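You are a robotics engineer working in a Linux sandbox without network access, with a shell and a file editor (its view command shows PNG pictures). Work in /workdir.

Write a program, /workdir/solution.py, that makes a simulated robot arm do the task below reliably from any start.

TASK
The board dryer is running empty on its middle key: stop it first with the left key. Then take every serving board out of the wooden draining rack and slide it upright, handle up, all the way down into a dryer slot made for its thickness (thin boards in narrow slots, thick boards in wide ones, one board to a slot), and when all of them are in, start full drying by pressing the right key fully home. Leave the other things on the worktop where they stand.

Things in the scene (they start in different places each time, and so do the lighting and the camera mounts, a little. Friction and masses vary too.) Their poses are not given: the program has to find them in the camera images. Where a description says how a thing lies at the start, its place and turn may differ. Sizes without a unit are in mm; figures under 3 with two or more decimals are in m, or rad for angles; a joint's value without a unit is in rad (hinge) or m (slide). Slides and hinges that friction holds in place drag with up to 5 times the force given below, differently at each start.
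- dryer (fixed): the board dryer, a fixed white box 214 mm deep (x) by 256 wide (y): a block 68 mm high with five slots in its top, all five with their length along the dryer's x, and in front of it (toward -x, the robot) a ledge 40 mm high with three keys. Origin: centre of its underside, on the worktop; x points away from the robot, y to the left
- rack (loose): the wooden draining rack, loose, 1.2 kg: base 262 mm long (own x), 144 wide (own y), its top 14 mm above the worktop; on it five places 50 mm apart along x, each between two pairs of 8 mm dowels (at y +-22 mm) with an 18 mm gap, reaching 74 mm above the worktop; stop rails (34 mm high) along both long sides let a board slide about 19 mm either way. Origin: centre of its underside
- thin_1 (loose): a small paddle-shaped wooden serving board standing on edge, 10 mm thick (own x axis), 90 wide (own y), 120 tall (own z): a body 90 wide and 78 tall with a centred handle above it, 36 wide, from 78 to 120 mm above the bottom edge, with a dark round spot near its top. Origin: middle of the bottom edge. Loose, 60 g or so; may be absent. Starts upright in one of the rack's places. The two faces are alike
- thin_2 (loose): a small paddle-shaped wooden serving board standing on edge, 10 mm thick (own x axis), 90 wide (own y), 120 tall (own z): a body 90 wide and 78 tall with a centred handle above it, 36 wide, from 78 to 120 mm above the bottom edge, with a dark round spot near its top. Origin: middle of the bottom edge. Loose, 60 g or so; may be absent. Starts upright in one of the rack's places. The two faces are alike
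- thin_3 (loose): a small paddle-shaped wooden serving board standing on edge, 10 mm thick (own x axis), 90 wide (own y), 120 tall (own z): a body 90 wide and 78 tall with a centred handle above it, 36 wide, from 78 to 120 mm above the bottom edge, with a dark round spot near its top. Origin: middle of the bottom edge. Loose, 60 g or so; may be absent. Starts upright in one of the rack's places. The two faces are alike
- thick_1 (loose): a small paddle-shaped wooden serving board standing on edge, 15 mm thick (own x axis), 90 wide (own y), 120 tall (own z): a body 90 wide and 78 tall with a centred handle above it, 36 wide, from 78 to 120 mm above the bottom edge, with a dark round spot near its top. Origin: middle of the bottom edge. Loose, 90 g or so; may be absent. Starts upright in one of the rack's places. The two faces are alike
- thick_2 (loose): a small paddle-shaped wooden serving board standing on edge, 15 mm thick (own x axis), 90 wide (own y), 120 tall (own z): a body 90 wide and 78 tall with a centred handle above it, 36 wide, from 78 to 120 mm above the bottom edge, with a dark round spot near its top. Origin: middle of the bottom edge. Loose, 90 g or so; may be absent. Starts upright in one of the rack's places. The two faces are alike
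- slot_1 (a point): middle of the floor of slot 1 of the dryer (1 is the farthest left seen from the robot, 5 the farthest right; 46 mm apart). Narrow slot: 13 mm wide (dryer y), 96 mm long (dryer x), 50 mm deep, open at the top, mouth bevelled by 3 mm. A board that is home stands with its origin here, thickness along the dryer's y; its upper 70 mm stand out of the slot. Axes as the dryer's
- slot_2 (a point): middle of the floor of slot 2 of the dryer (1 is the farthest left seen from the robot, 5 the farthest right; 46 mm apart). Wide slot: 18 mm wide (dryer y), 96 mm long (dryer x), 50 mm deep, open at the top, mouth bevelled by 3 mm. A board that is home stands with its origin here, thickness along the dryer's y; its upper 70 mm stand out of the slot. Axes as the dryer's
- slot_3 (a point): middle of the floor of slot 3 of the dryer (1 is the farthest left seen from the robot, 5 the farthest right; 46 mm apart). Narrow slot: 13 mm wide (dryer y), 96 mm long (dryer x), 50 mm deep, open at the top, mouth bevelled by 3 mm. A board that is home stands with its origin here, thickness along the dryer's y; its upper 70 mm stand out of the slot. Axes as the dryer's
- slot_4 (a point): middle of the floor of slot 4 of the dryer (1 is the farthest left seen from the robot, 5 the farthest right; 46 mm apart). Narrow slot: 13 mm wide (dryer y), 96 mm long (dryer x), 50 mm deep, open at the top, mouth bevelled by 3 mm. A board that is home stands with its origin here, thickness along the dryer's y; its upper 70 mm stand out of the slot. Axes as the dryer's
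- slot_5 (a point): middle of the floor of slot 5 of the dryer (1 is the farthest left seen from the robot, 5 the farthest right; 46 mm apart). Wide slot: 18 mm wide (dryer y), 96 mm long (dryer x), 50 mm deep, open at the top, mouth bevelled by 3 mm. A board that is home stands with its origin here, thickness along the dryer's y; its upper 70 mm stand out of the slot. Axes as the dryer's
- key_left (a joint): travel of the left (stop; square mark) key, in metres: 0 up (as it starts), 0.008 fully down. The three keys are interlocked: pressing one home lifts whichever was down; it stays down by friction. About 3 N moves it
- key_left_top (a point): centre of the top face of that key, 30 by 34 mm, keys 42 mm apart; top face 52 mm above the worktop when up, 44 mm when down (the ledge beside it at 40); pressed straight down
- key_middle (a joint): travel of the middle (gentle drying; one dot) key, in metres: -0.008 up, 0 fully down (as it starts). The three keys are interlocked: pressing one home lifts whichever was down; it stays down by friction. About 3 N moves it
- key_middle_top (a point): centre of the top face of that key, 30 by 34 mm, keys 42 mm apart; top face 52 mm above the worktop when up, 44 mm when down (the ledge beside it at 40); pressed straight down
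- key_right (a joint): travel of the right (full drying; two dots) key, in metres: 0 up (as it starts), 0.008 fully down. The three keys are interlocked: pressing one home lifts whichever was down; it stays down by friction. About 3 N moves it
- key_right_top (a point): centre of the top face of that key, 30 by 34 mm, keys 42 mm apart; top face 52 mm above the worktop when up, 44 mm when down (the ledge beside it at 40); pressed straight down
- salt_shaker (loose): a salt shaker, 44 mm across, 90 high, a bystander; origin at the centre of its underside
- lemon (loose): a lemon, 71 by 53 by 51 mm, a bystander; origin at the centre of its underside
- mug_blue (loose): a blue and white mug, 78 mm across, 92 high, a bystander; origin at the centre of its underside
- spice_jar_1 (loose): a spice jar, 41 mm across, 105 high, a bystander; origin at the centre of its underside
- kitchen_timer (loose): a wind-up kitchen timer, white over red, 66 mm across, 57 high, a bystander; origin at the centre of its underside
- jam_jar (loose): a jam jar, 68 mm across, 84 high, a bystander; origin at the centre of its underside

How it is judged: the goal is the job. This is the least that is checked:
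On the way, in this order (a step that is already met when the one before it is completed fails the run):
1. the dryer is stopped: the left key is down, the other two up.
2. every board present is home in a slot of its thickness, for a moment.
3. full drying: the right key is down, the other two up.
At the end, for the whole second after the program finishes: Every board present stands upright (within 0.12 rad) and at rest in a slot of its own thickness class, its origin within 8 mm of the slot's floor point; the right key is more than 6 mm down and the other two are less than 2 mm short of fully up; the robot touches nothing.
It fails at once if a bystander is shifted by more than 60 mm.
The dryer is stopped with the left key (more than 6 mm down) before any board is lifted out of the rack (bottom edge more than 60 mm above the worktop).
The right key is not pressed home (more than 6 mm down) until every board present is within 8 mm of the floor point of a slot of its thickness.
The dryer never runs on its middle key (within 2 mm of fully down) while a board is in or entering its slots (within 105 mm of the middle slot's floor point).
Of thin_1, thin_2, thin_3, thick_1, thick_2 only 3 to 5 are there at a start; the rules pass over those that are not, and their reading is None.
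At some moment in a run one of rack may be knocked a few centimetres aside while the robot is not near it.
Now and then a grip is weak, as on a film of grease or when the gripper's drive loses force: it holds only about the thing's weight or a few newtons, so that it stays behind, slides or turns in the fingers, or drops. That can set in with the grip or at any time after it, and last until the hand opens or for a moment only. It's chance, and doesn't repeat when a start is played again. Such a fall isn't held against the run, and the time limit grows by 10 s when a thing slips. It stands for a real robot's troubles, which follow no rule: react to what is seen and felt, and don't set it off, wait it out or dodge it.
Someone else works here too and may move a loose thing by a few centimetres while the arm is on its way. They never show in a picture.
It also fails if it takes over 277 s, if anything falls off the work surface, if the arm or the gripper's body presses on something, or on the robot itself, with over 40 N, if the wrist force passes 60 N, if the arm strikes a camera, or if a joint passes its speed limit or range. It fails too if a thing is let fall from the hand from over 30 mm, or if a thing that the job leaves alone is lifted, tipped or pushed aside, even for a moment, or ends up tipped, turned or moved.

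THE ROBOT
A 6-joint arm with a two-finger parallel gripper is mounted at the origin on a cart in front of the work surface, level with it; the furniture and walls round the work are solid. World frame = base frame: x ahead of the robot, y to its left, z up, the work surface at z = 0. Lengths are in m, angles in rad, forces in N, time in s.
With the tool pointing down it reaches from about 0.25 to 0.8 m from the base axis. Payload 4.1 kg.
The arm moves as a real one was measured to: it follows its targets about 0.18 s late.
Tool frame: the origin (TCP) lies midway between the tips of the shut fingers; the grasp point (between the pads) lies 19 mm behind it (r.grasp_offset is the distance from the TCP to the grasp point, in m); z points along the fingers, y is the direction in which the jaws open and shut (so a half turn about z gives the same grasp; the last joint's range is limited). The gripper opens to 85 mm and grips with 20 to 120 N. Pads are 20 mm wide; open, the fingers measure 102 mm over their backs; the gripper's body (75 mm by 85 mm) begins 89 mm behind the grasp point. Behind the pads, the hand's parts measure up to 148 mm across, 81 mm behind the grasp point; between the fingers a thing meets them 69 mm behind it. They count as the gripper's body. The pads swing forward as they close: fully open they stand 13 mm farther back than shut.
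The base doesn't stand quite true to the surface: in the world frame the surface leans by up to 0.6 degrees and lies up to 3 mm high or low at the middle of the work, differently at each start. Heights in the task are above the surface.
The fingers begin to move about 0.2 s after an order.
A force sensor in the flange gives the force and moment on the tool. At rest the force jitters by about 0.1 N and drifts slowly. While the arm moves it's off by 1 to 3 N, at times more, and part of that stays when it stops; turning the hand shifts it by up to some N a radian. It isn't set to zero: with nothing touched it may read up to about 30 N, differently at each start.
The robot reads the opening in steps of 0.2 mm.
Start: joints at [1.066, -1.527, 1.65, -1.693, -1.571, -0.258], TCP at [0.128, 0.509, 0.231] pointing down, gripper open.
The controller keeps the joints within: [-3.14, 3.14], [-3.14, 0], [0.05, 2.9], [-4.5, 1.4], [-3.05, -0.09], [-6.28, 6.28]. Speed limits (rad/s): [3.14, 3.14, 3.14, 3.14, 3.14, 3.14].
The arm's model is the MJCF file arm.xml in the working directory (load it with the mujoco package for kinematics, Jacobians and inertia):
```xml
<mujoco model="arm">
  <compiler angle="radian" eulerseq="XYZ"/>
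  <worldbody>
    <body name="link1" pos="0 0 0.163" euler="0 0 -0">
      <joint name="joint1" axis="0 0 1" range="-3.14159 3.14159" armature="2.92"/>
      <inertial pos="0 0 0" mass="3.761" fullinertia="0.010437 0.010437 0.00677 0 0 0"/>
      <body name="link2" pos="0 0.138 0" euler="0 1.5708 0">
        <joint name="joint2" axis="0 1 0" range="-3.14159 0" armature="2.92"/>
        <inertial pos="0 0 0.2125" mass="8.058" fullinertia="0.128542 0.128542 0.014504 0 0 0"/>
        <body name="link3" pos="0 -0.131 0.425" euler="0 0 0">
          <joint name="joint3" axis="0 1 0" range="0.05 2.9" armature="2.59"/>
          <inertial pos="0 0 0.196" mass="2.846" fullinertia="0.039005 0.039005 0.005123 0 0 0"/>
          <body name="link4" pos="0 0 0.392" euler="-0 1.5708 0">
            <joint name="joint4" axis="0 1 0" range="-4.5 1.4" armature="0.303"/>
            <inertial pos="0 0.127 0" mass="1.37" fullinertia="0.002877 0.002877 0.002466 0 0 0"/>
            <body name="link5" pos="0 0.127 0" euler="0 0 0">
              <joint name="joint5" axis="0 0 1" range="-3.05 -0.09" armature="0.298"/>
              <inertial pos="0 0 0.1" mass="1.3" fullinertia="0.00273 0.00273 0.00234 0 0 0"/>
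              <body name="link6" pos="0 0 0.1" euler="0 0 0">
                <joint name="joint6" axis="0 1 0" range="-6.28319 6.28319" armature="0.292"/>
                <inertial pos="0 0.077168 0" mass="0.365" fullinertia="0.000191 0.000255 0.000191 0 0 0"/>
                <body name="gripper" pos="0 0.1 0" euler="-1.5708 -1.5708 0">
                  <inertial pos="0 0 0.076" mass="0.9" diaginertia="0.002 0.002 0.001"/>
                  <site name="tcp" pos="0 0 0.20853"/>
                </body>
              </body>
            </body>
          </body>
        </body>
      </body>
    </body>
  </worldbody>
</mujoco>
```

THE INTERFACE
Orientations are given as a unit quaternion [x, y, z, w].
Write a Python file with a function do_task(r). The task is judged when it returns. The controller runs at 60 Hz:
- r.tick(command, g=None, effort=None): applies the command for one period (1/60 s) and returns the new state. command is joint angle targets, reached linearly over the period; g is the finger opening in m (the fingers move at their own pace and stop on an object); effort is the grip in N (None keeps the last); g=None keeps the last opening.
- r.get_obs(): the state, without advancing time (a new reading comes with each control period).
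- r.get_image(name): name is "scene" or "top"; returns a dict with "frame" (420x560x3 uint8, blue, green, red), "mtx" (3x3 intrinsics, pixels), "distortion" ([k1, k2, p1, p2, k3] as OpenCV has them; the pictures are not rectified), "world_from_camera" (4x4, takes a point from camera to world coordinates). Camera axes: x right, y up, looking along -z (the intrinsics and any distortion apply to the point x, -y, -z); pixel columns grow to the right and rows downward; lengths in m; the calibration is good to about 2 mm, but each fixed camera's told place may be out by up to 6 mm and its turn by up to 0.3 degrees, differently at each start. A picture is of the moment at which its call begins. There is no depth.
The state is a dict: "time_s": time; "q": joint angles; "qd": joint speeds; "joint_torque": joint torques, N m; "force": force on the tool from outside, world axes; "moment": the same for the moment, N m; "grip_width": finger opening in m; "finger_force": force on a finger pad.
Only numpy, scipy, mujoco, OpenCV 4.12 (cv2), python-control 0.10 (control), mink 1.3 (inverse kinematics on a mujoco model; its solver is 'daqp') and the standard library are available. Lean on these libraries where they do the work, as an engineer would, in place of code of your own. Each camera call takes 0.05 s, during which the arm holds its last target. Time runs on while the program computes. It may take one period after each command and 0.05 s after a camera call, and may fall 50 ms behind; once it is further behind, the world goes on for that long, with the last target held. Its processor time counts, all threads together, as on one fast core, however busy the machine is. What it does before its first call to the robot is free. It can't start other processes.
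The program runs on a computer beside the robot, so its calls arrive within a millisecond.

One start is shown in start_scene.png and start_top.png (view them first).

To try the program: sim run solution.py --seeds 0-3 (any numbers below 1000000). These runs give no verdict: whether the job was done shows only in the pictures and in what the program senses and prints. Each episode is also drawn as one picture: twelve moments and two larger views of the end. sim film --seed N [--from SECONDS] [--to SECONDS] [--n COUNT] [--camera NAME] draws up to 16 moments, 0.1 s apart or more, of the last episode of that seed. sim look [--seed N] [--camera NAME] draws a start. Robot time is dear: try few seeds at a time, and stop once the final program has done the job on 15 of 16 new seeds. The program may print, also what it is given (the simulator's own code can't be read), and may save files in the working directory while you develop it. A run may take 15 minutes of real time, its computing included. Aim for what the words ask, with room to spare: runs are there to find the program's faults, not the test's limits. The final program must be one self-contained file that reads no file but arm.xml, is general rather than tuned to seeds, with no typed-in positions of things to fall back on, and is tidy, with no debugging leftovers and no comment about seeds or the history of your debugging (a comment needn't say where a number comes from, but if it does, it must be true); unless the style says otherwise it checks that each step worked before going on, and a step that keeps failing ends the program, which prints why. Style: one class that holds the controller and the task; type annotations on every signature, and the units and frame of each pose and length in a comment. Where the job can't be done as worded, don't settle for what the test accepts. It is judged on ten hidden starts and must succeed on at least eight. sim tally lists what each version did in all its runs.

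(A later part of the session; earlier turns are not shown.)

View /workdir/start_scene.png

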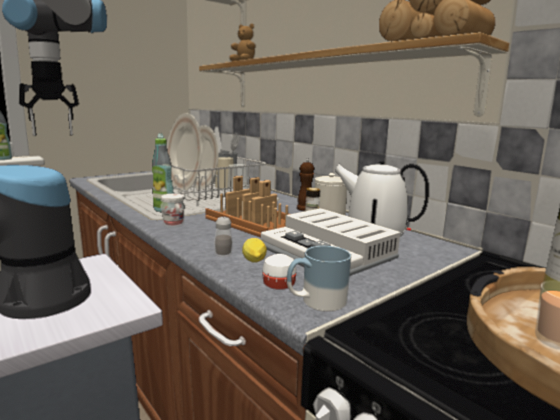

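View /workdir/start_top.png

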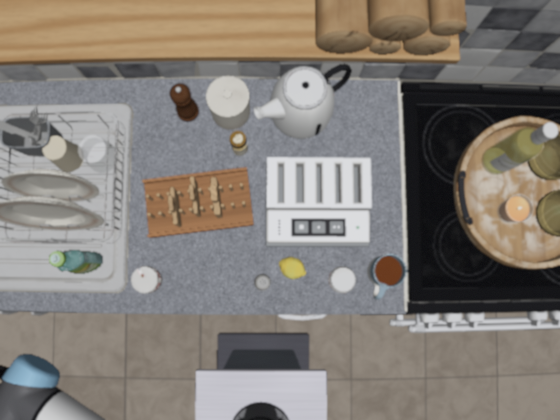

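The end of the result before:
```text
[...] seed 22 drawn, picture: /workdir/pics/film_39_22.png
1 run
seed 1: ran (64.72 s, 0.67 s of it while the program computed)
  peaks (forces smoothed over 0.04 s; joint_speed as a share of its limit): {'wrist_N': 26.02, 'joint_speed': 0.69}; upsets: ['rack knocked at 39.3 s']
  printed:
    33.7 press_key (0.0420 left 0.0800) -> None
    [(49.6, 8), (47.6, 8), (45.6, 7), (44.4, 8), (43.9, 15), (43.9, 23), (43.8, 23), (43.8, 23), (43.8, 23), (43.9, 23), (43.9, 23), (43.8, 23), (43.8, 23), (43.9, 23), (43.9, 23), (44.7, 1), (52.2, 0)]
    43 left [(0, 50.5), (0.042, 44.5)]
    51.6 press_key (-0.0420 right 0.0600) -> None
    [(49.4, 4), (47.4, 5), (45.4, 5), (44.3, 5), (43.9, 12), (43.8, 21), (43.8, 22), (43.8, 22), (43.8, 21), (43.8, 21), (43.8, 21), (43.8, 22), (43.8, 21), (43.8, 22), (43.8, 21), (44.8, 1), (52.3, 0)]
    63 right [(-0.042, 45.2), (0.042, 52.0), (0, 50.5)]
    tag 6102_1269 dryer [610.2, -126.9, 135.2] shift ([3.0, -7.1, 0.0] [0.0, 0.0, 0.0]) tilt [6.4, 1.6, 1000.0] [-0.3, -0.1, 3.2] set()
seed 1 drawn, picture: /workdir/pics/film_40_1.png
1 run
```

```bash
cd /workdir && awk 'length>120' solution.py; sim run solution.py --seeds 100-107
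```

```text
seed 100: ran (141.76 s, 2.66 s of it while the program computed)
  peaks (forces smoothed over 0.04 s; joint_speed as a share of its limit): {'wrist_N': 25.2, 'joint_speed': 0.75}; upsets: ['rack knocked at 19.0 s']
  printed:
    The board slipped in the fingers on its way.
    The board slipped in the fingers on its way.
    Done: 5 boards are home and the right key is down.
seed 101: ran (114.1 s, 2.45 s of it while the program computed)
  peaks (forces smoothed over 0.04 s; joint_speed as a share of its limit): {'wrist_N': 25.55, 'joint_speed': 0.69}; upsets: ['rack knocked at 31.8 s']
  printed:
    Done: 4 boards are home and the right key is down.
seed 102: ran (133.94 s, 2.67 s of it while the program computed)
  peaks (forces smoothed over 0.04 s; joint_speed as a share of its limit): {'wrist_N': 25.99, 'joint_speed': 0.69}; upsets: ['rack knocked at 57.6 s']
  printed:
    The board slipped in the fingers on its way.
    Done: 5 boards are home and the right key is down.
seed 103: ran (146.2 s, 5.95 s of it while the program computed)
  peaks (forces smoothed over 0.04 s; joint_speed as a share of its limit): {'wrist_N': 25.53, 'joint_speed': 0.7}; upsets: ['rack knocked at 34.8 s']
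  printed:
    The grip gave way while lifting.
    The board slipped in the fingers on its way.
    The board missed the slot's mouth; standing it on the dryer to grip it afresh.
    Done: 4 boards are home and the right key is down.
seed 104: ran (143.53 s, 3.75 s of it while the program computed)
  peaks (forces smoothed over 0.04 s; joint_speed as a share of its limit): {'wrist_N': 25.63, 'joint_speed': 0.73}; upsets: ['rack knocked at 29.4 s']
  printed:
    The board missed the slot's mouth; standing it on the dryer to grip it afresh.
    Done: 5 boards are home and the right key is down.
seed 105: ran (112.36 s, 2.49 s of it while the program computed)
  peaks (forces smoothed over 0.04 s; joint_speed as a share of its limit): {'wrist_N': 25.62, 'joint_speed': 0.69}; upsets: ['rack knocked at 46.7 s']
  printed:
    Done: 4 boards are home and the right key is down.
seed 106: ran (103.87 s, 2.67 s of it while the program computed)
  peaks (forces smoothed over 0.04 s; joint_speed as a share of its limit): {'wrist_N': 24.93, 'joint_speed': 0.69}; upsets: ['rack knocked at 51.7 s']
  printed:
    The grip gave way while lifting.
    Done: 3 boards are home and the right key is down.
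seed 107: ran (190.82 s, 17.32 s of it while the program computed)
  peaks (forces smoothed over 0.04 s; joint_speed as a share of its limit): {'wrist_N': 25.04, 'joint_speed': 0.82}; upsets: ['rack knocked at 18.6 s']
  printed:
    Laying a board where it can be stood up.
    Standing a board on the dryer.
    Standing a board on the dryer.
    Standing a board on the dryer.
    Standing a board on the dryer.
    Standing a board on the dryer.
    A board lies where the hand cannot get at it.
    A board lies where the hand cannot get at it.
    A board lies where the hand cannot get at it.
    A board lies where the hand cannot get at it.
    A board lies where the hand cannot get at it.
    A board lies where the hand cannot get at it.
    A board lies where the hand cannot get at it.
    A board lies where the hand cannot get at it.
    Stopped: 2 of 6 boards are home, and 7 tries got no other in
seed 100 drawn, picture: /workdir/pics/film_48_100.png
seed 101 drawn, picture: /workdir/pics/film_48_101.png
seed 102 drawn, picture: /workdir/pics/film_48_102.png
seed 103 drawn, picture: /workdir/pics/film_48_103.png
seed 104 drawn, picture: /workdir/pics/film_48_104.png
seed 105 drawn, picture: /workdir/pics/film_48_105.png
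seed 106 drawn, picture: /workdir/pics/film_48_106.png
seed 107 drawn, picture: /workdir/pics/film_48_107.png
8 run
```

View /workdir/pics/film_48_107.png

```bash
cd /workdir && sim look --seed 107 --camera top; sed -n 316,432p solution.py; cat tdet.py
```

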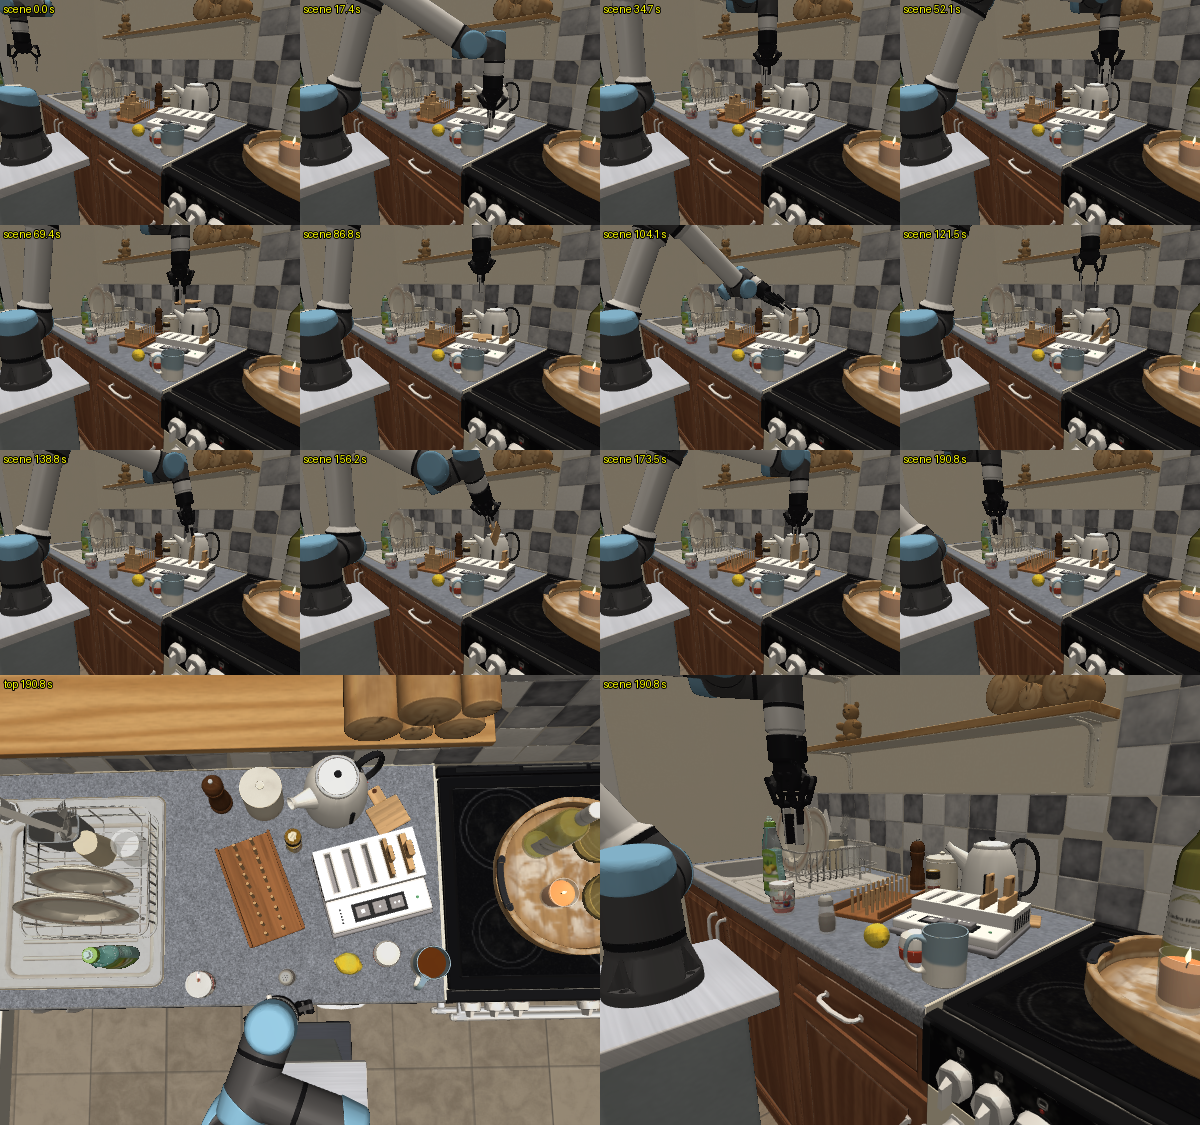

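```text
picture: /workdir/pics/look_63.png
                       np.zeros(3), method="Nelder-Mead",
                       options={"initial_simplex": np.vstack([np.zeros(3), np.eye(3)]), "xatol": 0.05, "fatol": 1e-3})
        return pose + fit.x * unit, -fit.fun

    def find_dryer(self, picture: Picture) -> Array:
        """The empty dryer's plan pose: a white top with dark keys and slots, then its outer edges."""
        white = picture["frame"].min(axis=2)
        white /= np.percentile(white, 97)
        pattern = [(0.0, side * y, 0.11, 0.018, BLOCK_TOP, 0.2) for side in (1, -1) for y in (0.023, 0.069, 0.115)]
        pattern += [(0.0, y, 0.09, 0.012, BLOCK_TOP, -0.2) for y in SLOT_Y]
        pattern += [(KEY_X, side * 0.095, 0.06, 0.05, LEDGE_TOP, 0.4) for side in (1, -1)]
        pattern += [(KEY_X, 0.0, 0.038, 0.125, LEDGE_TOP, -1.0)]
        poses = self.search(picture, np.clip(white, 0.65, 1.0) * 2 - 1.3, pattern, WORK_AREA.mean(axis=0),
                            0.4, 0.004, np.radians(np.arange(-60, 61, 3)))
        if not len(poses):
            raise RuntimeError("the dryer is not to be seen")
        pose = poses[0]
        edges = []  # point (m) and outward normal, dryer frame
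        for u in np.linspace(-1, 1, 25):
            edges += [(BLOCK_HALF_X, 0.115 * u, BLOCK_TOP, 1, 0, 0), (LEDGE_FRONT, 0.115 * u, LEDGE_TOP, -1, 0, 0)]
            for side in (1, -1):
                edges += [(0.052 * u, side * BLOCK_HALF_Y, BLOCK_TOP, 0, side, 0),
                          (KEY_X + 0.028 * u, side * BLOCK_HALF_Y, LEDGE_TOP, 0, side, 0)]
        points, normals = np.hsplit(np.array(edges), 2)
        offsets = np.arange(-0.008, 0.0081, 0.00025)  # m, along the normals
        # Unknowns: x, y, yaw, and slack for the apparent width and for the ledge's front edge.
        effect = np.column_stack([normals[:, :2], np.cross(points, normals)[:, 2],
                                  abs(normals[:, 1]), normals[:, 0] < 0])
        for _ in range(3):
            lines = self.place(pose, points[:, None] + normals[:, None] * offsets[:, None])
            slopes = gaussian_filter1d(self.sample(picture, white, lines), 5, order=1, mode="nearest")
            gaps = offsets[slopes.argmin(axis=1)]
            fit = least_squares(lambda d: effect @ d - gaps, np.zeros(5), loss="soft_l1", f_scale=0.0005)
            pose = pose + self.yawed(pose[2]) @ fit.x[:3]
        if np.median(abs(fit.fun)) > 0.0015:
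            raise RuntimeError("the dryer's outline does not fit the picture")
        return pose

    def find_rack(self, picture: Picture) -> Array:
        """The rack's plan pose: a wood-coloured rectangle on the grey worktop."""
        blue, green, red = cv2.split(picture["frame"] + 1)
        wood = (np.clip((1 - blue / red) / 0.32, 0, 1) * np.clip((1 - green / red) / 0.085, 0, 1)
                * np.clip((red - 60) / 30, 0, 1))

        def outline(band: float) -> list[Patch]:
            """Strips of width band (m) just inside and just outside the rack's edges."""
            return [patch for side in (1, -1) for out in (1, -1) for patch in (
                (0.0, side * (RACK_WIDTH + out * band) / 2, 0.25, band, 0.03, -0.3 * out),
                (side * (RACK_LENGTH + out * band) / 2, 0.0, band, 0.13, RACK_FLOOR, -0.2 * out))]

        poses = self.search(picture, wood, outline(0.018), WORK_AREA.mean(axis=0), 0.4, 0.006,
                            np.radians(np.arange(-90, 90, 5)))
        if len(poses):
            pose, score = self.refine(picture, wood, outline(0.006), poses[0], 0.0, 0.004)
            if score > 0.4:
                return pose
        raise RuntimeError("the rack is not to be seen")

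    def board_layers(self, picture: Picture, reference: Picture) -> tuple[Array, Array]:
        """Layers of the top picture, 0 to about 1: lit top faces of the boards' pale wood, and that
        wood in any shade. Colours are judged against the rack's redder wood in the reference picture."""
        frame = picture["frame"] + 1
        floor = self.place(self.rack, self.spread([(0.0, 0.0, 0.24, 0.12, RACK_FLOOR, 1.0)], 0.004)[0])
        rack_wood = [np.median(self.sample(reference, channel, floor)) + 1 for channel in cv2.split(reference["frame"])]
        _, green, red = cv2.split(np.log(frame / np.float32(rack_wood)))
        warm = np.clip((1 - frame[..., 0] / frame[..., 2] - 0.13) / 0.16, 0, 1)
        tops = np.minimum(np.clip((2 * green - red) / 0.42, 0, 1.3), 1.3 * warm)
        pale = np.minimum(np.clip((green - red - 0.015) / 0.04, 0, 1), np.clip(2 * warm, 0, 1))
        pale[frame[..., 1] - frame[..., 0] > 0.78 * (frame[..., 2] - frame[..., 0])] = 0  # yellow, not wood
        return tops.astype(np.float32), pale.astype(np.float32)

    @staticmethod
    def board_pattern(thickness: float) -> list[Patch]:
        """An upright board from above: handle top and shoulders, and strips of what lies round them."""
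        beside = thickness / 2 + 0.0025
        pattern = [(0.0, 0.0, thickness, HANDLE_WIDTH, BOARD_TOP, 0.4)]
        for side in (1, -1):
            pattern += [(side * beside, 0.0, 0.005, HANDLE_WIDTH, BOARD_TOP, -0.15),
                        (0.0, side * 0.0315, thickness, 0.027, SHOULDER, 0.2),
                        (0.0, side * 0.043, thickness, 0.004, SHOULDER, 0.1),
                        (0.0, side * 0.047, thickness, 0.004, SHOULDER, -0.15),
                        (beside, side * 0.036, 0.005, 0.018, SHOULDER, -0.1),
                        (-beside, side * 0.036, 0.005, 0.018, SHOULDER, -0.1)]
        return pattern

    def find_standing(self, picture: Picture, layers: tuple[Array, Array], centre: Array,
                      radius: float) -> list[Array]:
        """Plan poses of the boards that stand within radius (m) of centre (m, worktop frame), at its height."""
        tops, pale = layers
        base = centre[2]
        parts = [self.spread([(0.0, y, 0.005, width, z, 1.0)], 0.002)[0] for y, width, z in
                 ((0.0, 0.032, BOARD_TOP), (0.032, 0.022, SHOULDER), (-0.032, 0.022, SHOULDER))]
        boards: list[Array] = []
        for pose in self.search(picture, tops, self.board_pattern(0.012), centre, radius, 0.002,
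                                self.rack[2] + np.radians(np.arange(0, 180, 6)))[:300]:
            footing = self.place(pose, np.outer(np.linspace(-0.04, 0.04, 17), [0, 1, 0]))
            if any((abs((footing - self.place(b, [0, 0, 0])) @ self.yawed(b[2])) < [0.009, 0.045, 1]).all(axis=1).any()
                   for b in boards):
                continue
            points = [self.place(pose, part, base) for part in parts]
            if min(self.sample(picture, tops, p).mean() for p in points) < 0.25:
                continue
            pose, score = max((self.refine(picture, tops, self.board_pattern(t), pose, base, 0.002)
                               for t in (THIN, THICK)), key=lambda fit: fit[1])
            points = [self.place(pose, part, base) for part in parts]
            weakest = [min(np.percentile(self.sample(picture, layer, p), 20) for p in points) for layer in layers]
            if score > 0.22 and weakest[0] > 0.2 and weakest[1] > 0.6:
                boards.append(pose)
        return boards

    def rack_moved(self, before: Picture) -> bool:
        """Whether the scene camera shows the rack and the boards' lower parts other than before."""
        now = self.picture("scene")
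        region = self.covered(now, [self.box(self.rack, 0.0, 0.0, RACK_LENGTH, RACK_WIDTH, 0.0, 0.07)], 0)
        return bool(self.changed(now, before)[region].mean() > 0.03)

    # ------------------------------------------------------------------ a board that has fallen
import pickle,glob,time,cv2,numpy as np
from solution import *
class R:
    def get_obs(s): return {'q':np.array([1.066, -1.527, 1.65, -1.693, -1.571, -0.258])}
    def get_image(s,n): return s.im
r=R()
ims=[pickle.load(open(f,'rb'))['top'][0] for f in sorted(glob.glob('data/g*.pkl'))]
ims+=[dict(ims[3],frame=cv2.imread(f'looks/t{s}.png')) for s in range(10,70)]
truth=[4,3,4,4,5,3,5,3,4,4, 4,3,5,4,5,3,4,5,4,4,3,4,3,4,5,4,4,3,5,3,4,4,5,4,3,4,3,4,4,3, 5,4,5,5,3,5,5,4,5,4,4,4,3,5,3,3,3,5,4,3,4,3,3,4,4,3,4,4,3,3]
bad=0;X=[]
for k,im in enumerate(ims):
    t=BoardDryerTask(r); t.learn_scene=lambda *a:None; r.im=im; p=t.picture('top'); t.dryer=t.find_dryer(p)
    ribs = np.array([t.on_dryer(x, y, BLOCK_TOP) for x in (-0.03, 0.0, 0.03) for y in RIB_Y]); w=np.array([np.median(t.sample(p,c,ribs)) for c in cv2.split(p['frame'])]); t.white=np.float32(w/w.mean())
    p=t.picture('top'); t.rack=t.find_rack(p); bs=t.take_stock(p,p,t.board_layers(p,p)); X.append(max(b[0][0] for b in bs))
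    if len(bs)!=truth[k]: bad+=1; print(k,bs)
print('bad',bad,np.sort(X)[-8:])
```

View /workdir/pics/look_63.png

```bash
cd /workdir && sim film --seed 107 --from 30 --to 190 --n 16 --camera top; ls looks | head -3; python -c "
import cv2; print(cv2.imread('pics/look_63.png').shape, cv2.imread('looks/t10.png').shape)"; sed -n 432,756p solution.py
```

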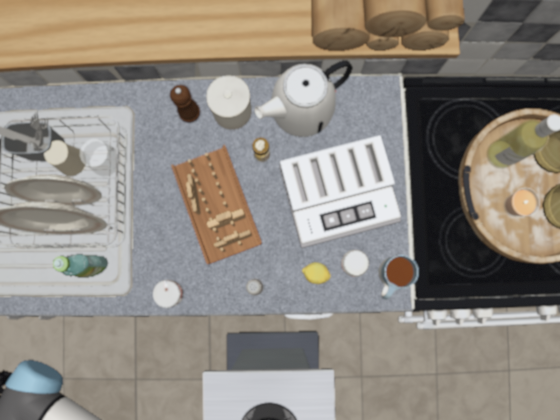

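```text
picture: /workdir/pics/part_4_107.png
t10.png
t11.png
t12.png
(420, 560, 3) (420, 560, 3)
    # ------------------------------------------------------------------ a board that has fallen

    def box(self, pose: Array, x: float, y: float, size_x: float, size_y: float, low: float, high: float) -> Array:
        """Corners (m, worktop frame) of a box at x, y (m) in the frame of a plan pose, from height low to high."""
        return self.place(pose, [(x + i * size_x / 2, y + j * size_y / 2, z)
                                 for i in (1, -1) for j in (1, -1) for z in (low, high)])

    def dryer_boxes(self) -> list[Array]:
        """The dryer's ledge, keys and block, then its slots' floors."""
        return [self.box(self.dryer, -0.1, 0.0, 0.078, 2 * BLOCK_HALF_Y, 0.0, LEDGE_TOP),
                self.box(self.dryer, KEY_X, 0.0, 0.03, 0.118, 0.0, KEY_UP),
                self.box(self.dryer, 0.0, 0.0, 2 * BLOCK_HALF_X, 2 * BLOCK_HALF_Y, 0.0, BLOCK_TOP),
                *(self.box(self.dryer, 0.0, y, 0.096, t + 0.004, 0.0, SLOT_FLOOR) for y, t in zip(SLOT_Y, SLOT_TAKES))]

    def rack_boxes(self) -> list[Array]:
        """The rack's base and rails."""
        return [self.box(self.rack, 0.0, 0.0, RACK_LENGTH, RACK_WIDTH, 0.0, RACK_FLOOR),
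                *(self.box(self.rack, 0.0, y, RACK_LENGTH, 0.008, 0.0, 0.034) for y in (0.068, -0.068))]

    def board_boxes(self, standing: list[Standing]) -> list[Array]:
        """Bodies and handles of upright boards, as far as they stand out of a slot."""
        return [box for pose, base in standing for box in (
            self.box(pose, 0.0, 0.0, 0.013, BOARD_WIDTH, BLOCK_TOP if base == SLOT_FLOOR else base, base + SHOULDER),
            self.box(pose, 0.0, 0.0, 0.013, HANDLE_WIDTH, base + SHOULDER, base + BOARD_TOP))]

    def pale_boxes(self, standing: list[Standing]) -> list[Array]:
        """What is of pale wood and accounted for: dowels, the standing boards and those that are home."""
        dowels = [self.box(self.rack, 0.05 * place + x, y, 0.007, 0.007, RACK_FLOOR, 0.074)
                  for place in range(-2, 3) for x in (0.013, -0.013) for y in (0.022, -0.022)]
        return dowels + self.board_boxes(standing + [(self.slot_pose(slot), SLOT_FLOOR) for slot in self.filled])

    def covered(self, picture: Picture, boxes: list[Array], margin: int) -> Array:
        """Mask of the pixels that the boxes cover, grown by margin pixels."""
        mask = np.zeros(picture["frame"].shape[:2], np.uint8)
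        for corners in boxes:
            cv2.fillConvexPoly(mask, cv2.convexHull(np.rint(self.project(picture, corners)).astype(np.int32)), 1)
        return cv2.dilate(mask, np.ones((2 * margin + 1,) * 2)) > 0

    def height_map(self, top: Picture, pale: Array, standing: list[Standing]) -> Array:
        """Heights (m, worktop frame) of the known things; whatever else shows on the worktop counts as tall."""
        reach = max(MAP_SIZE) // 2
        frame = cv2.GaussianBlur(top["frame"], (0, 0), 1.0)
        known = self.covered(top, self.dryer_boxes() + self.rack_boxes() + self.pale_boxes(standing), 4)
        around = self.covered(top, self.dryer_boxes() + self.rack_boxes(), 20) & ~known
        other = (abs(frame - np.median(frame[around], axis=0)).max(axis=2) > 18) & ~known
        fallen = self.pale_patches(pale * self.changed(top, self.first_top), 0.0003)
        other &= cv2.dilate(fallen, np.ones((11, 11))) == 0
        other = cv2.morphologyEx(other.astype(np.uint8), cv2.MORPH_CLOSE, np.ones((7, 7)))
        other = cv2.morphologyEx(other, cv2.MORPH_OPEN, np.ones((5, 5)))
        tall = BYSTANDER_HEIGHT * other * self.covered(top, [WORK_AREA], 0)
        centre = np.r_[MAP_CORNER + reach * MAP_CELL, 0.05]
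        heights = self.rectify(top, tall.astype(np.float32), centre, 0.0, MAP_CELL, reach)
        heights = heights[:MAP_SIZE[1], :MAP_SIZE[0]].copy()
        for corners in self.dryer_boxes() + self.rack_boxes() + self.pale_boxes(standing):
            outline = np.rint((corners[:, :2] - MAP_CORNER) / MAP_CELL * 16).astype(np.int32)
            cv2.fillConvexPoly(heights, cv2.convexHull(outline), corners[:, 2].max(), shift=4)
        return heights

    @staticmethod
    def pale_patches(pale: Array, area: float) -> Array:
        """Mask of the solid patches of a top layer that cover more than about area (m^2)."""
        solid = cv2.morphologyEx((pale > 0.5).astype(np.uint8), cv2.MORPH_OPEN, np.ones((3, 3)))
        _, labels, stats, _ = cv2.connectedComponentsWithStats(solid)
        return solid * (stats[:, cv2.CC_STAT_AREA] * TOP_PIXEL**2 > area)[labels].astype(np.uint8)

    @staticmethod
    def above(heights: Array, points: Array) -> Array:
        """How far (m) each of a rows x columns array of points (m, worktop frame) lies above a height map."""
        cells = ((points[..., :2] - MAP_CORNER) / MAP_CELL).astype(np.float32)
        return points[..., 2] - cv2.remap(heights, cells, None, cv2.INTER_NEAREST)

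    @staticmethod
    def shadow_map(heights: Array, picture: Picture) -> Array:
        """Height map (m, worktop frame) below which the picture's camera cannot see."""
        eye = picture["pose"][:3, 3]
        centre = (eye[:2] - MAP_CORNER) / MAP_CELL
        shadow = np.full_like(heights, -1.0)
        for share in np.arange(0.7, 0.995, 0.004):
            nearer = cv2.warpAffine(heights, np.column_stack([np.eye(2) * share, centre * (1 - share)]), MAP_SIZE,
                                    flags=cv2.INTER_NEAREST | cv2.WARP_INVERSE_MAP)
            np.maximum(shadow, eye[2] + (nearer - eye[2]) / share, out=shadow)
        return shadow

    @staticmethod
    def board_surface(thickness: float) -> tuple[Array, Array]:
        """Points on a board's faces (m, board frame), and each one's outward normal times its area (m^2)."""
        half, wide, narrow = thickness / 2, BOARD_WIDTH / 2, HANDLE_WIDTH / 2
        faces = [(2, -1, (-half, -wide, 0.0), (half, wide, 0.0)),
                 (2, 1, (-half, -narrow, BOARD_TOP), (half, narrow, BOARD_TOP))]
        for side in (1, -1):
            faces.append((2, 1, (-half, side * narrow, SHOULDER), (half, side * wide, SHOULDER)))
            for y, low, high in ((wide, 0.0, SHOULDER), (narrow, SHOULDER, BOARD_TOP)):
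                faces += [(0, side, (side * half, -y, low), (side * half, y, high)),
                          (1, side, (-half, side * y, low), (half, side * y, high))]
        points, areas = [], []
        for axis, side, first, last in faces:
            spans = abs(np.subtract(last, first))
            counts = np.maximum(1, np.rint(spans / 0.0055)).astype(int)
            grid = np.stack(np.meshgrid(*((np.arange(n) + 0.5) / n for n in counts)), axis=-1).reshape(-1, 3)
            points.append(first + grid * np.subtract(last, first))
            areas.append(np.tile(side * np.eye(3)[axis] * np.delete(spans, axis).prod() / len(grid), (len(grid), 1)))
        return np.vstack(points).astype(np.float32), np.vstack(areas).astype(np.float32)

    def agreement(self, view: View, poses: Array, surface: tuple[Array, Array], shadow: Array | None = None) -> Array:
        """For each full pose of a board, the evidence summed over its silhouette (m^2)."""
        picture, evidence = view
        points, areas = surface
        local = np.column_stack([points, np.ones(len(points), np.float32)])
        camera = picture["mtx"] @ np.diag([1, -1, -1]) @ np.linalg.inv(picture["pose"])[:3]
        rays = (camera @ poses).astype(np.float32) @ local.T
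        values = cv2.remap(evidence, rays[:, 0] / rays[:, 2], rays[:, 1] / rays[:, 2], cv2.INTER_LINEAR)
        if shadow is not None:
            values *= self.above(shadow, local @ poses[:, :3].transpose(0, 2, 1).astype(np.float32)) > 0
        eye = np.einsum("nij,ni->nj", poses[:, :3, :3], picture["pose"][:3, 3] - poses[:, :3, 3]) - 0.05 * UP
        facing = (eye / np.linalg.norm(eye, axis=1, keepdims=True)).astype(np.float32) @ areas.T
        return (values * np.maximum(facing, 0)).sum(axis=1)

    @staticmethod
    def view(picture: Picture, evidence: Array) -> View:
        """Pair a picture with a layer of evidence, freed of the lens's distortion."""
        return picture, cv2.undistort(evidence.astype(np.float32), picture["mtx"], picture["distortion"])

    @staticmethod
    def chroma(picture: Picture) -> Array:
        """Per pixel, the logarithms of blue over red and of green over red."""
        logs = np.log(picture["frame"] + 1)
        return logs[..., :2] - logs[..., 2:]

    @staticmethod
    def changed(picture: Picture, before: Picture) -> Array:
        """Mask of the pixels that differ between two pictures."""
        return abs(picture["frame"] - before["frame"]).max(axis=2) > 14

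    def scene_pale(self, scene: Picture) -> Array:
        """Layer of the scene picture, 0 to 1: the colour of the boards."""
        return np.clip(2.5 - 2 * np.linalg.norm((self.chroma(scene) - self.scene_wood) / [0.25, 0.1], axis=2), 0, 1)

    def full_pose(self, pose: Array, base: float) -> Array:
        """Full pose of a board that stands at a plan pose and height (m)."""
        full = np.eye(4)
        full[:3, :3], full[:3, 3] = self.yawed(pose[2]), [pose[0], pose[1], base]
        return full

    def learn_scene(self, scene: Picture, standing: list[Standing]) -> None:
        """Take the boards' colour in the scene picture, and that camera's error, from the standing boards."""
        bodies = [self.box(pose, 0.0, 0.0, THIN, 0.07, base + 0.04, base + 0.07) for pose, base in standing]
        self.scene_wood = np.median(self.chroma(scene)[self.covered(scene, bodies, 0)], axis=0)
        zoom = 4
        enlarge = np.array([[zoom, 0, (zoom - 1) / 2], [0, zoom, (zoom - 1) / 2], [0, 0, 1]])
        fine = dict(scene, mtx=enlarge @ scene["mtx"],
                    frame=cv2.resize(self.scene_pale(scene).astype(np.float32), None, fx=zoom, fy=zoom))
        handles = [self.box(pose, 0.0, 0.0, THIN, HANDLE_WIDTH, base + SHOULDER, base + BOARD_TOP)
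                   for pose, base in standing]
        near = self.covered(fine, handles, 3 * zoom)
        template = (2.0 * self.covered(fine, self.pale_boxes(standing), 0) - 1) * near
        x, y, width, height = cv2.boundingRect(near.astype(np.uint8))
        slack = 7 * zoom  # pixels
        match = cv2.matchTemplate(fine["frame"][y - slack:y + height + slack, x - slack:x + width + slack],
                                  template[y:y + height, x:x + width].astype(np.float32), cv2.TM_CCORR)
        right, down = (np.array(cv2.minMaxLoc(match)[3]) - slack) / fine["mtx"][0, 0]
        depth = (scene["pose"][:3, 3] - np.mean(handles, axis=(0, 1))) @ scene["pose"][:3, 2]
        self.camera_shift["scene"] = depth * scene["pose"][:3, :2] @ [-right, down]
        scene["pose"][:3, 3] += self.camera_shift["scene"]

    def find_stray(self, top: Picture, scene: Picture, pale: Array, standing: list[Standing],
                   heights: Array) -> Array | None:
        """Full pose of a board that is neither home nor among the standing ones, if one shows."""
        boxes = self.pale_boxes(standing)
        fresh = pale * ~self.covered(top, boxes, 1)
        in_scene = self.scene_pale(scene)
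        fresh_in_scene = in_scene * self.changed(scene, self.first_scene) * ~self.covered(scene, boxes, 1)
        views = self.view(top, fresh - (1 - pale)), self.view(scene, fresh_in_scene - 0.5 * (1 - in_scene))
        patches = self.pale_patches(fresh * self.covered(top, [WORK_AREA], 0), 0.0004)
        count, labels, _, centres = cv2.connectedComponentsWithStats(cv2.dilate(patches, np.ones((7, 7))))
        shadow = self.shadow_map(heights, scene)
        missing = len(standing) + len(self.filled) < self.total
        best, best_score = None, 0.0007 if missing else 0.0025  # m^2
        news = np.bincount(labels[self.changed(top, self.first_top)], minlength=count)
        for index in sorted(range(1, count), key=lambda i: -news[i])[:2]:
            if news[index] > 40 and best_score < 0.003:
                pose, score = self.fit_resting(views, centres[index], heights, shadow)
                if score > best_score:
                    best, best_score = pose, score
        return best

    def fit_resting(self, views: tuple[View, View], pixel: Array, heights: Array, shadow: Array) -> tuple[Array, float]:
        """The full pose, near a pixel of the top picture, that best fits the top and the scene view
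        and rests on the height map, and its score (m^2)."""
        top = views[0][0]
        u, v = cv2.undistortPoints(pixel.reshape(1, 1, 2), top["mtx"], top["distortion"]).ravel()
        eye, ray = top["pose"][:3, 3], top["pose"][:3, :3] @ [u, -v, -1]
        surface = self.board_surface(self.thickness)
        ground = cv2.erode(heights, np.ones((2, 2)))

        def to_poses(guess: Array) -> Array:
            """Columns of x and y off the ray and z (m) of the board's middle, and its Euler angles (rad)."""
            poses = np.tile(np.eye(4), (guess.shape[1], 1, 1))
            poses[:, :3, :3] = Rotation.from_euler("ZYZ", guess[3:].T).as_matrix()
            poses[:, :3, 3] = eye + np.outer((guess[2] - eye[2]) / ray[2], ray) - 0.05 * poses[:, :3, 2]
            poses[:, :2, 3] += guess[:2].T
            return poses

        def cost(guess: Array) -> Array:
            """Minus the agreement with the pictures, plus penalties for sinking in, floating and height."""
            poses = to_poses(guess)
            gaps = self.above(ground, surface[0] @ poses[:, :3, :3].transpose(0, 2, 1).astype(np.float32)
                              + poses[:, None, :3, 3].astype(np.float32))
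            return (0.008 * np.clip(-gaps, 0, 0.005).sum(axis=1) + 0.05 * np.maximum(gaps.min(axis=1), 0)
                    + 0.015 * guess[2] - self.agreement(views[0], poses, surface)
                    - self.agreement(views[1], poses, surface, shadow))

        fits = [differential_evolution(
            cost, [(-0.03, 0.03)] * 2 + [(0.004, 0.14), (azimuth - 1.0, azimuth + 1.0), (-0.1, 2.6), (-1.8, 1.8)],
            strategy="randtobest1bin", popsize=12, maxiter=70, tol=0.002, mutation=(0.4, 0.9), recombination=0.9,
            polish=False, vectorized=True, updating="deferred") for azimuth in np.arange(4) * np.pi / 2]
        fit = min(fits, key=lambda f: f.fun)
        return to_poses(fit.x[:, None])[0], 0.015 * fit.x[2] - fit.fun

    def fit_held(self, expected: Array, top_before: Picture, scene_before: Picture,
                 standing: list[Standing]) -> Array:
        """Full pose of the board in the hand, given the expected one and pictures taken without it there."""
        top, scene = self.picture("top"), self.picture("scene")
        boxes, views = self.pale_boxes(standing), []
        for picture, before, pale in ((top, top_before, self.board_layers(top, top_before)[1]),
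                                      (scene, scene_before, self.scene_pale(scene))):
            changed = self.changed(picture, before)
            fresh = pale * (changed | ~self.covered(picture, boxes, 1))
            views.append(self.view(picture, fresh - (1 - pale) * ~changed))
        surface = self.board_surface(self.thickness)
        tcp, jaw = self.target, self.turn[:, 1]

        def to_poses(guess: Array) -> Array:
            """Columns of a turn about the jaws' axis (rad) and a shift (m, worktop frame)."""
            slip = np.tile(np.eye(4), (guess.shape[1], 1, 1))
            slip[:, :3, :3] = Rotation.from_rotvec(np.outer(guess[0], jaw)).as_matrix()
            slip[:, :3, 3] = tcp - slip[:, :3, :3] @ tcp + guess[1:].T
            return slip @ expected

        def cost(guess: Array) -> Array:
            """Minus the agreement with the pictures, plus a penalty for the shift."""
            return 8 * (guess[1:]**2).sum(axis=0) - sum(self.agreement(v, to_poses(guess), surface) for v in views)

        fit = differential_evolution(cost, [(-1.0, 1.0)] + [(-0.012, 0.012)] * 3, popsize=15, maxiter=60, tol=0.001,
                                     polish=False, vectorized=True, updating="deferred")
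        return to_poses(fit.x[:, None])[0] if fit.fun < -0.002 else expected

    def hand_points(self, opening: float) -> Array:
        """Points (m, tool frame) that fill the fingers at an opening (m), the linkage, the body and the wrist."""
        # Cross-sections (m): y, size in x and y, and their distances behind the TCP.
        sections = [(side * (opening / 2 + 0.004), 0.022, 0.012, np.arange(0, 0.07, 0.005)) for side in (1, -1)]
        sections += [(0.0, 0.035, 0.148, (0.085, 0.1)), (0.0, 0.075, 0.085, (0.108, 0.13, 0.16, 0.2)),
                     (0.0, 0.11, 0.11, (0.27, 0.33))]
        return self.spread([(0.0, y, size_x, size_y, -back, 1.0)
                            for y, size_x, size_y, backs in sections for back in backs], 0.004)[0]

    def hand_fits(self, tool: Array, hand: Array, obstacles: Array) -> bool:
        """Whether the hand's points at a tool pose (4x4, worktop frame) clear a height map and the shelf."""
        wrist_x = tool[0, 3] - np.array([0.2, 0.42]) * tool[0, 2]  # m: flange, and the wrist's far end when drawn back
        return bool(tool[2, 2] < -0.68 and wrist_x.max() < WRIST_MAX_X
                    and self.above(obstacles, (hand @ tool[:3, :3].T + tool[:3, 3])[None]).min() > -0.0005)

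    def plan_pickup(self, pose: Array, obstacles: Array, to_stand: bool) -> tuple[Array, float] | None:
        """A clear grip on a board at a full pose: the tool's pose in the board frame (4x4) and the opening (m).

        If to_stand, only grips with which the board can be stood on the dryer are considered.
        """
        across_x, across_y, across_z = np.eye(3)
        handle = 0.104 * UP  # m, board frame
        # Jaw axis, grasp point (m) and usual approach in the board frame, span gripped (m), widest swing (rad).
        if to_stand:
            kinds = [(across_x, handle, -UP, self.thickness, 1.4), (across_y, handle, -UP, HANDLE_WIDTH, MAX_SLANT)]
        else:
            face = -np.sign(pose[2, 0]) * across_x
            kinds = [(across_y, handle, face, HANDLE_WIDTH, 0.75)]
            kinds += [(across_z, np.array([0.0, y, SHOULDER / 2]), face, SHOULDER, 0.3) for y in (0.034, -0.034)]
        options = []
        for jaw, point, usual, span, swing in kinds:
            opening = min(span + 0.016, MAX_OPENING)
            set_back = PAD_SWING * ((span - 0.007) / MAX_OPENING)**2.3  # m, of the flexed fingertips behind the TCP
            hand = self.hand_points(opening) - set_back * UP
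            for angle in np.linspace(-swing, swing, 41):
                along = Rotation.from_rotvec(angle * jaw).apply(usual)
                lean = np.arccos(np.clip(-pose[2, :3] @ along, -1, 1))
                for depth in (0.016, 0.011, 0.007, 0.004, 0.002, 0.0, -0.002):
                    grip = np.eye(4)
                    grip[:3, :3] = np.column_stack([np.cross(jaw, along), jaw, along])
                    grip[:3, 3] = point + (depth + set_back) * along
                    cost = 1.5 * lean**2 + angle**2 - 30 * depth + 100 * max(0.002 - depth, 0) + (span == SHOULDER)
                    options.append((cost, grip, opening, hand))
        for _, grip, opening, hand in sorted(options, key=lambda option: option[0]):
            if self.hand_fits(pose @ grip, hand, obstacles):
                return grip, opening
        return None

    def upright_rest(self, grip: Array) -> Array:
        """Full pose on a strip between free slots at which to stand a board held by grip (4x4, board frame)."""
        rib = min(RIB_Y, key=lambda y: y + sum(abs(y - SLOT_Y[slot]) < 0.03 for slot in self.filled))
        pose = self.full_pose(np.r_[self.on_dryer(0.0, rib, 0.0)[:2], self.dryer[2] + np.pi / 2], BLOCK_TOP)
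        return max((pose, pose @ HALF_TURN), key=lambda p: (p @ grip)[0, 2] - (p @ grip)[1, 2])  # wrist near or left

    def flat_rest(self, grip: Array, opening: float, obstacles: Array) -> Array | None:
        """Full pose at which to lay a board held by grip (4x4, board frame) so that it can then be stood up."""
        face = -np.sign(grip[0, 2]) * UP
        outline = self.spread([(0.0, 0.0, 0.13, 0.1, 0.0, 1.0)], 0.004)[0]  # m, round the lying board's middle
        # Places to try (m, worktop frame), those nearest the dryer first.
        spots = np.stack(np.meshgrid(np.arange(0.44, 0.7, 0.01), np.arange(-0.3, 0.3, 0.01), 0.0), -1).reshape(-1, 3)
        spots = spots[np.argsort(np.linalg.norm(spots[:, :2] - self.dryer[:2], axis=1))]
        hand = self.hand_points(opening)
        for heading in np.radians([180, 135, 225, 90, 270]):
            axes = self.yawed(heading)
            under = -self.above(obstacles, spots[:, None] + outline @ axes.T)
            level = under.max(axis=1)
            flat = (under > level[:, None] - 0.001).mean(axis=1) > 0.55
            flat &= (level == 0) | (abs(level - BLOCK_TOP) < 1e-4)
            for spot, height in list(zip(spots[flat], level[flat]))[:60:3]:
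                pose = np.eye(4)
                pose[:3, :3] = np.column_stack([face, np.cross(axes[:, 0], face), axes[:, 0]])
                pose[:3, 3] = spot + (height + self.thickness / 2) * UP - BOARD_TOP / 2 * axes[:, 0]
                tool = pose @ grip
                tool[2, 3] += 0.015
                if self.hand_fits(tool, hand, obstacles) and self.plan_pickup(pose, obstacles, True):
                    return pose
        return None

    # ------------------------------------------------------------------ task
```

View /workdir/pics/part_4_107.png

```bash
cd /workdir && cp pics/look_63.png looks/t107.png; python - <<'E'
import cv2
a=cv2.imread('looks/t107.png')[130:280,150:290]
cv2.imwrite('pics/Z.png',cv2.resize(a,None,fx=6,fy=6,interpolation=cv2.INTER_CUBIC))
E
cat snap.py
```

View /workdir/pics/Z.png

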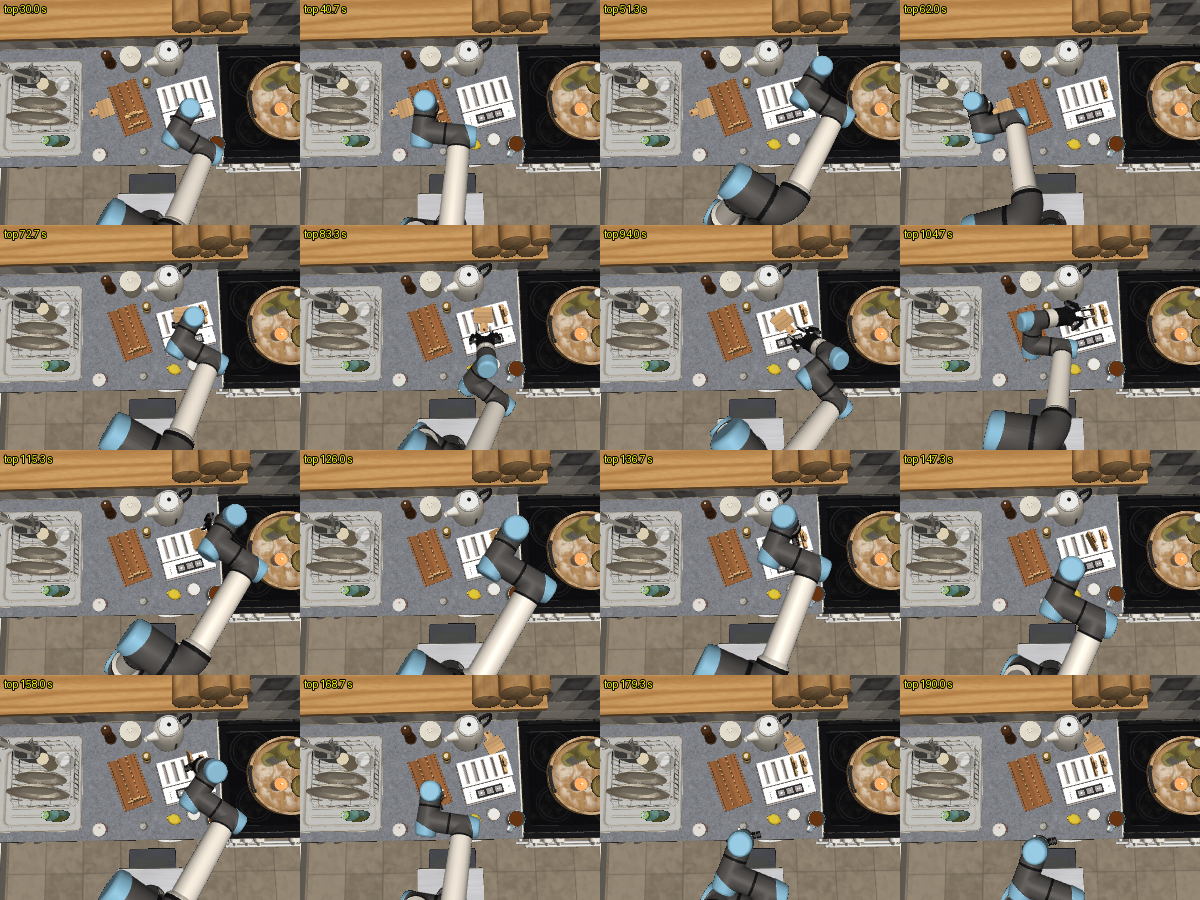

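```text
_mv=Dev.move
def mv(s,*a,**k):
    r=_mv(s,*a,**k)
    if .007<s.obs['grip_width']<.018 and s.target[2]>.14: s.picture('scene')
    return r
Dev.move=mv
```

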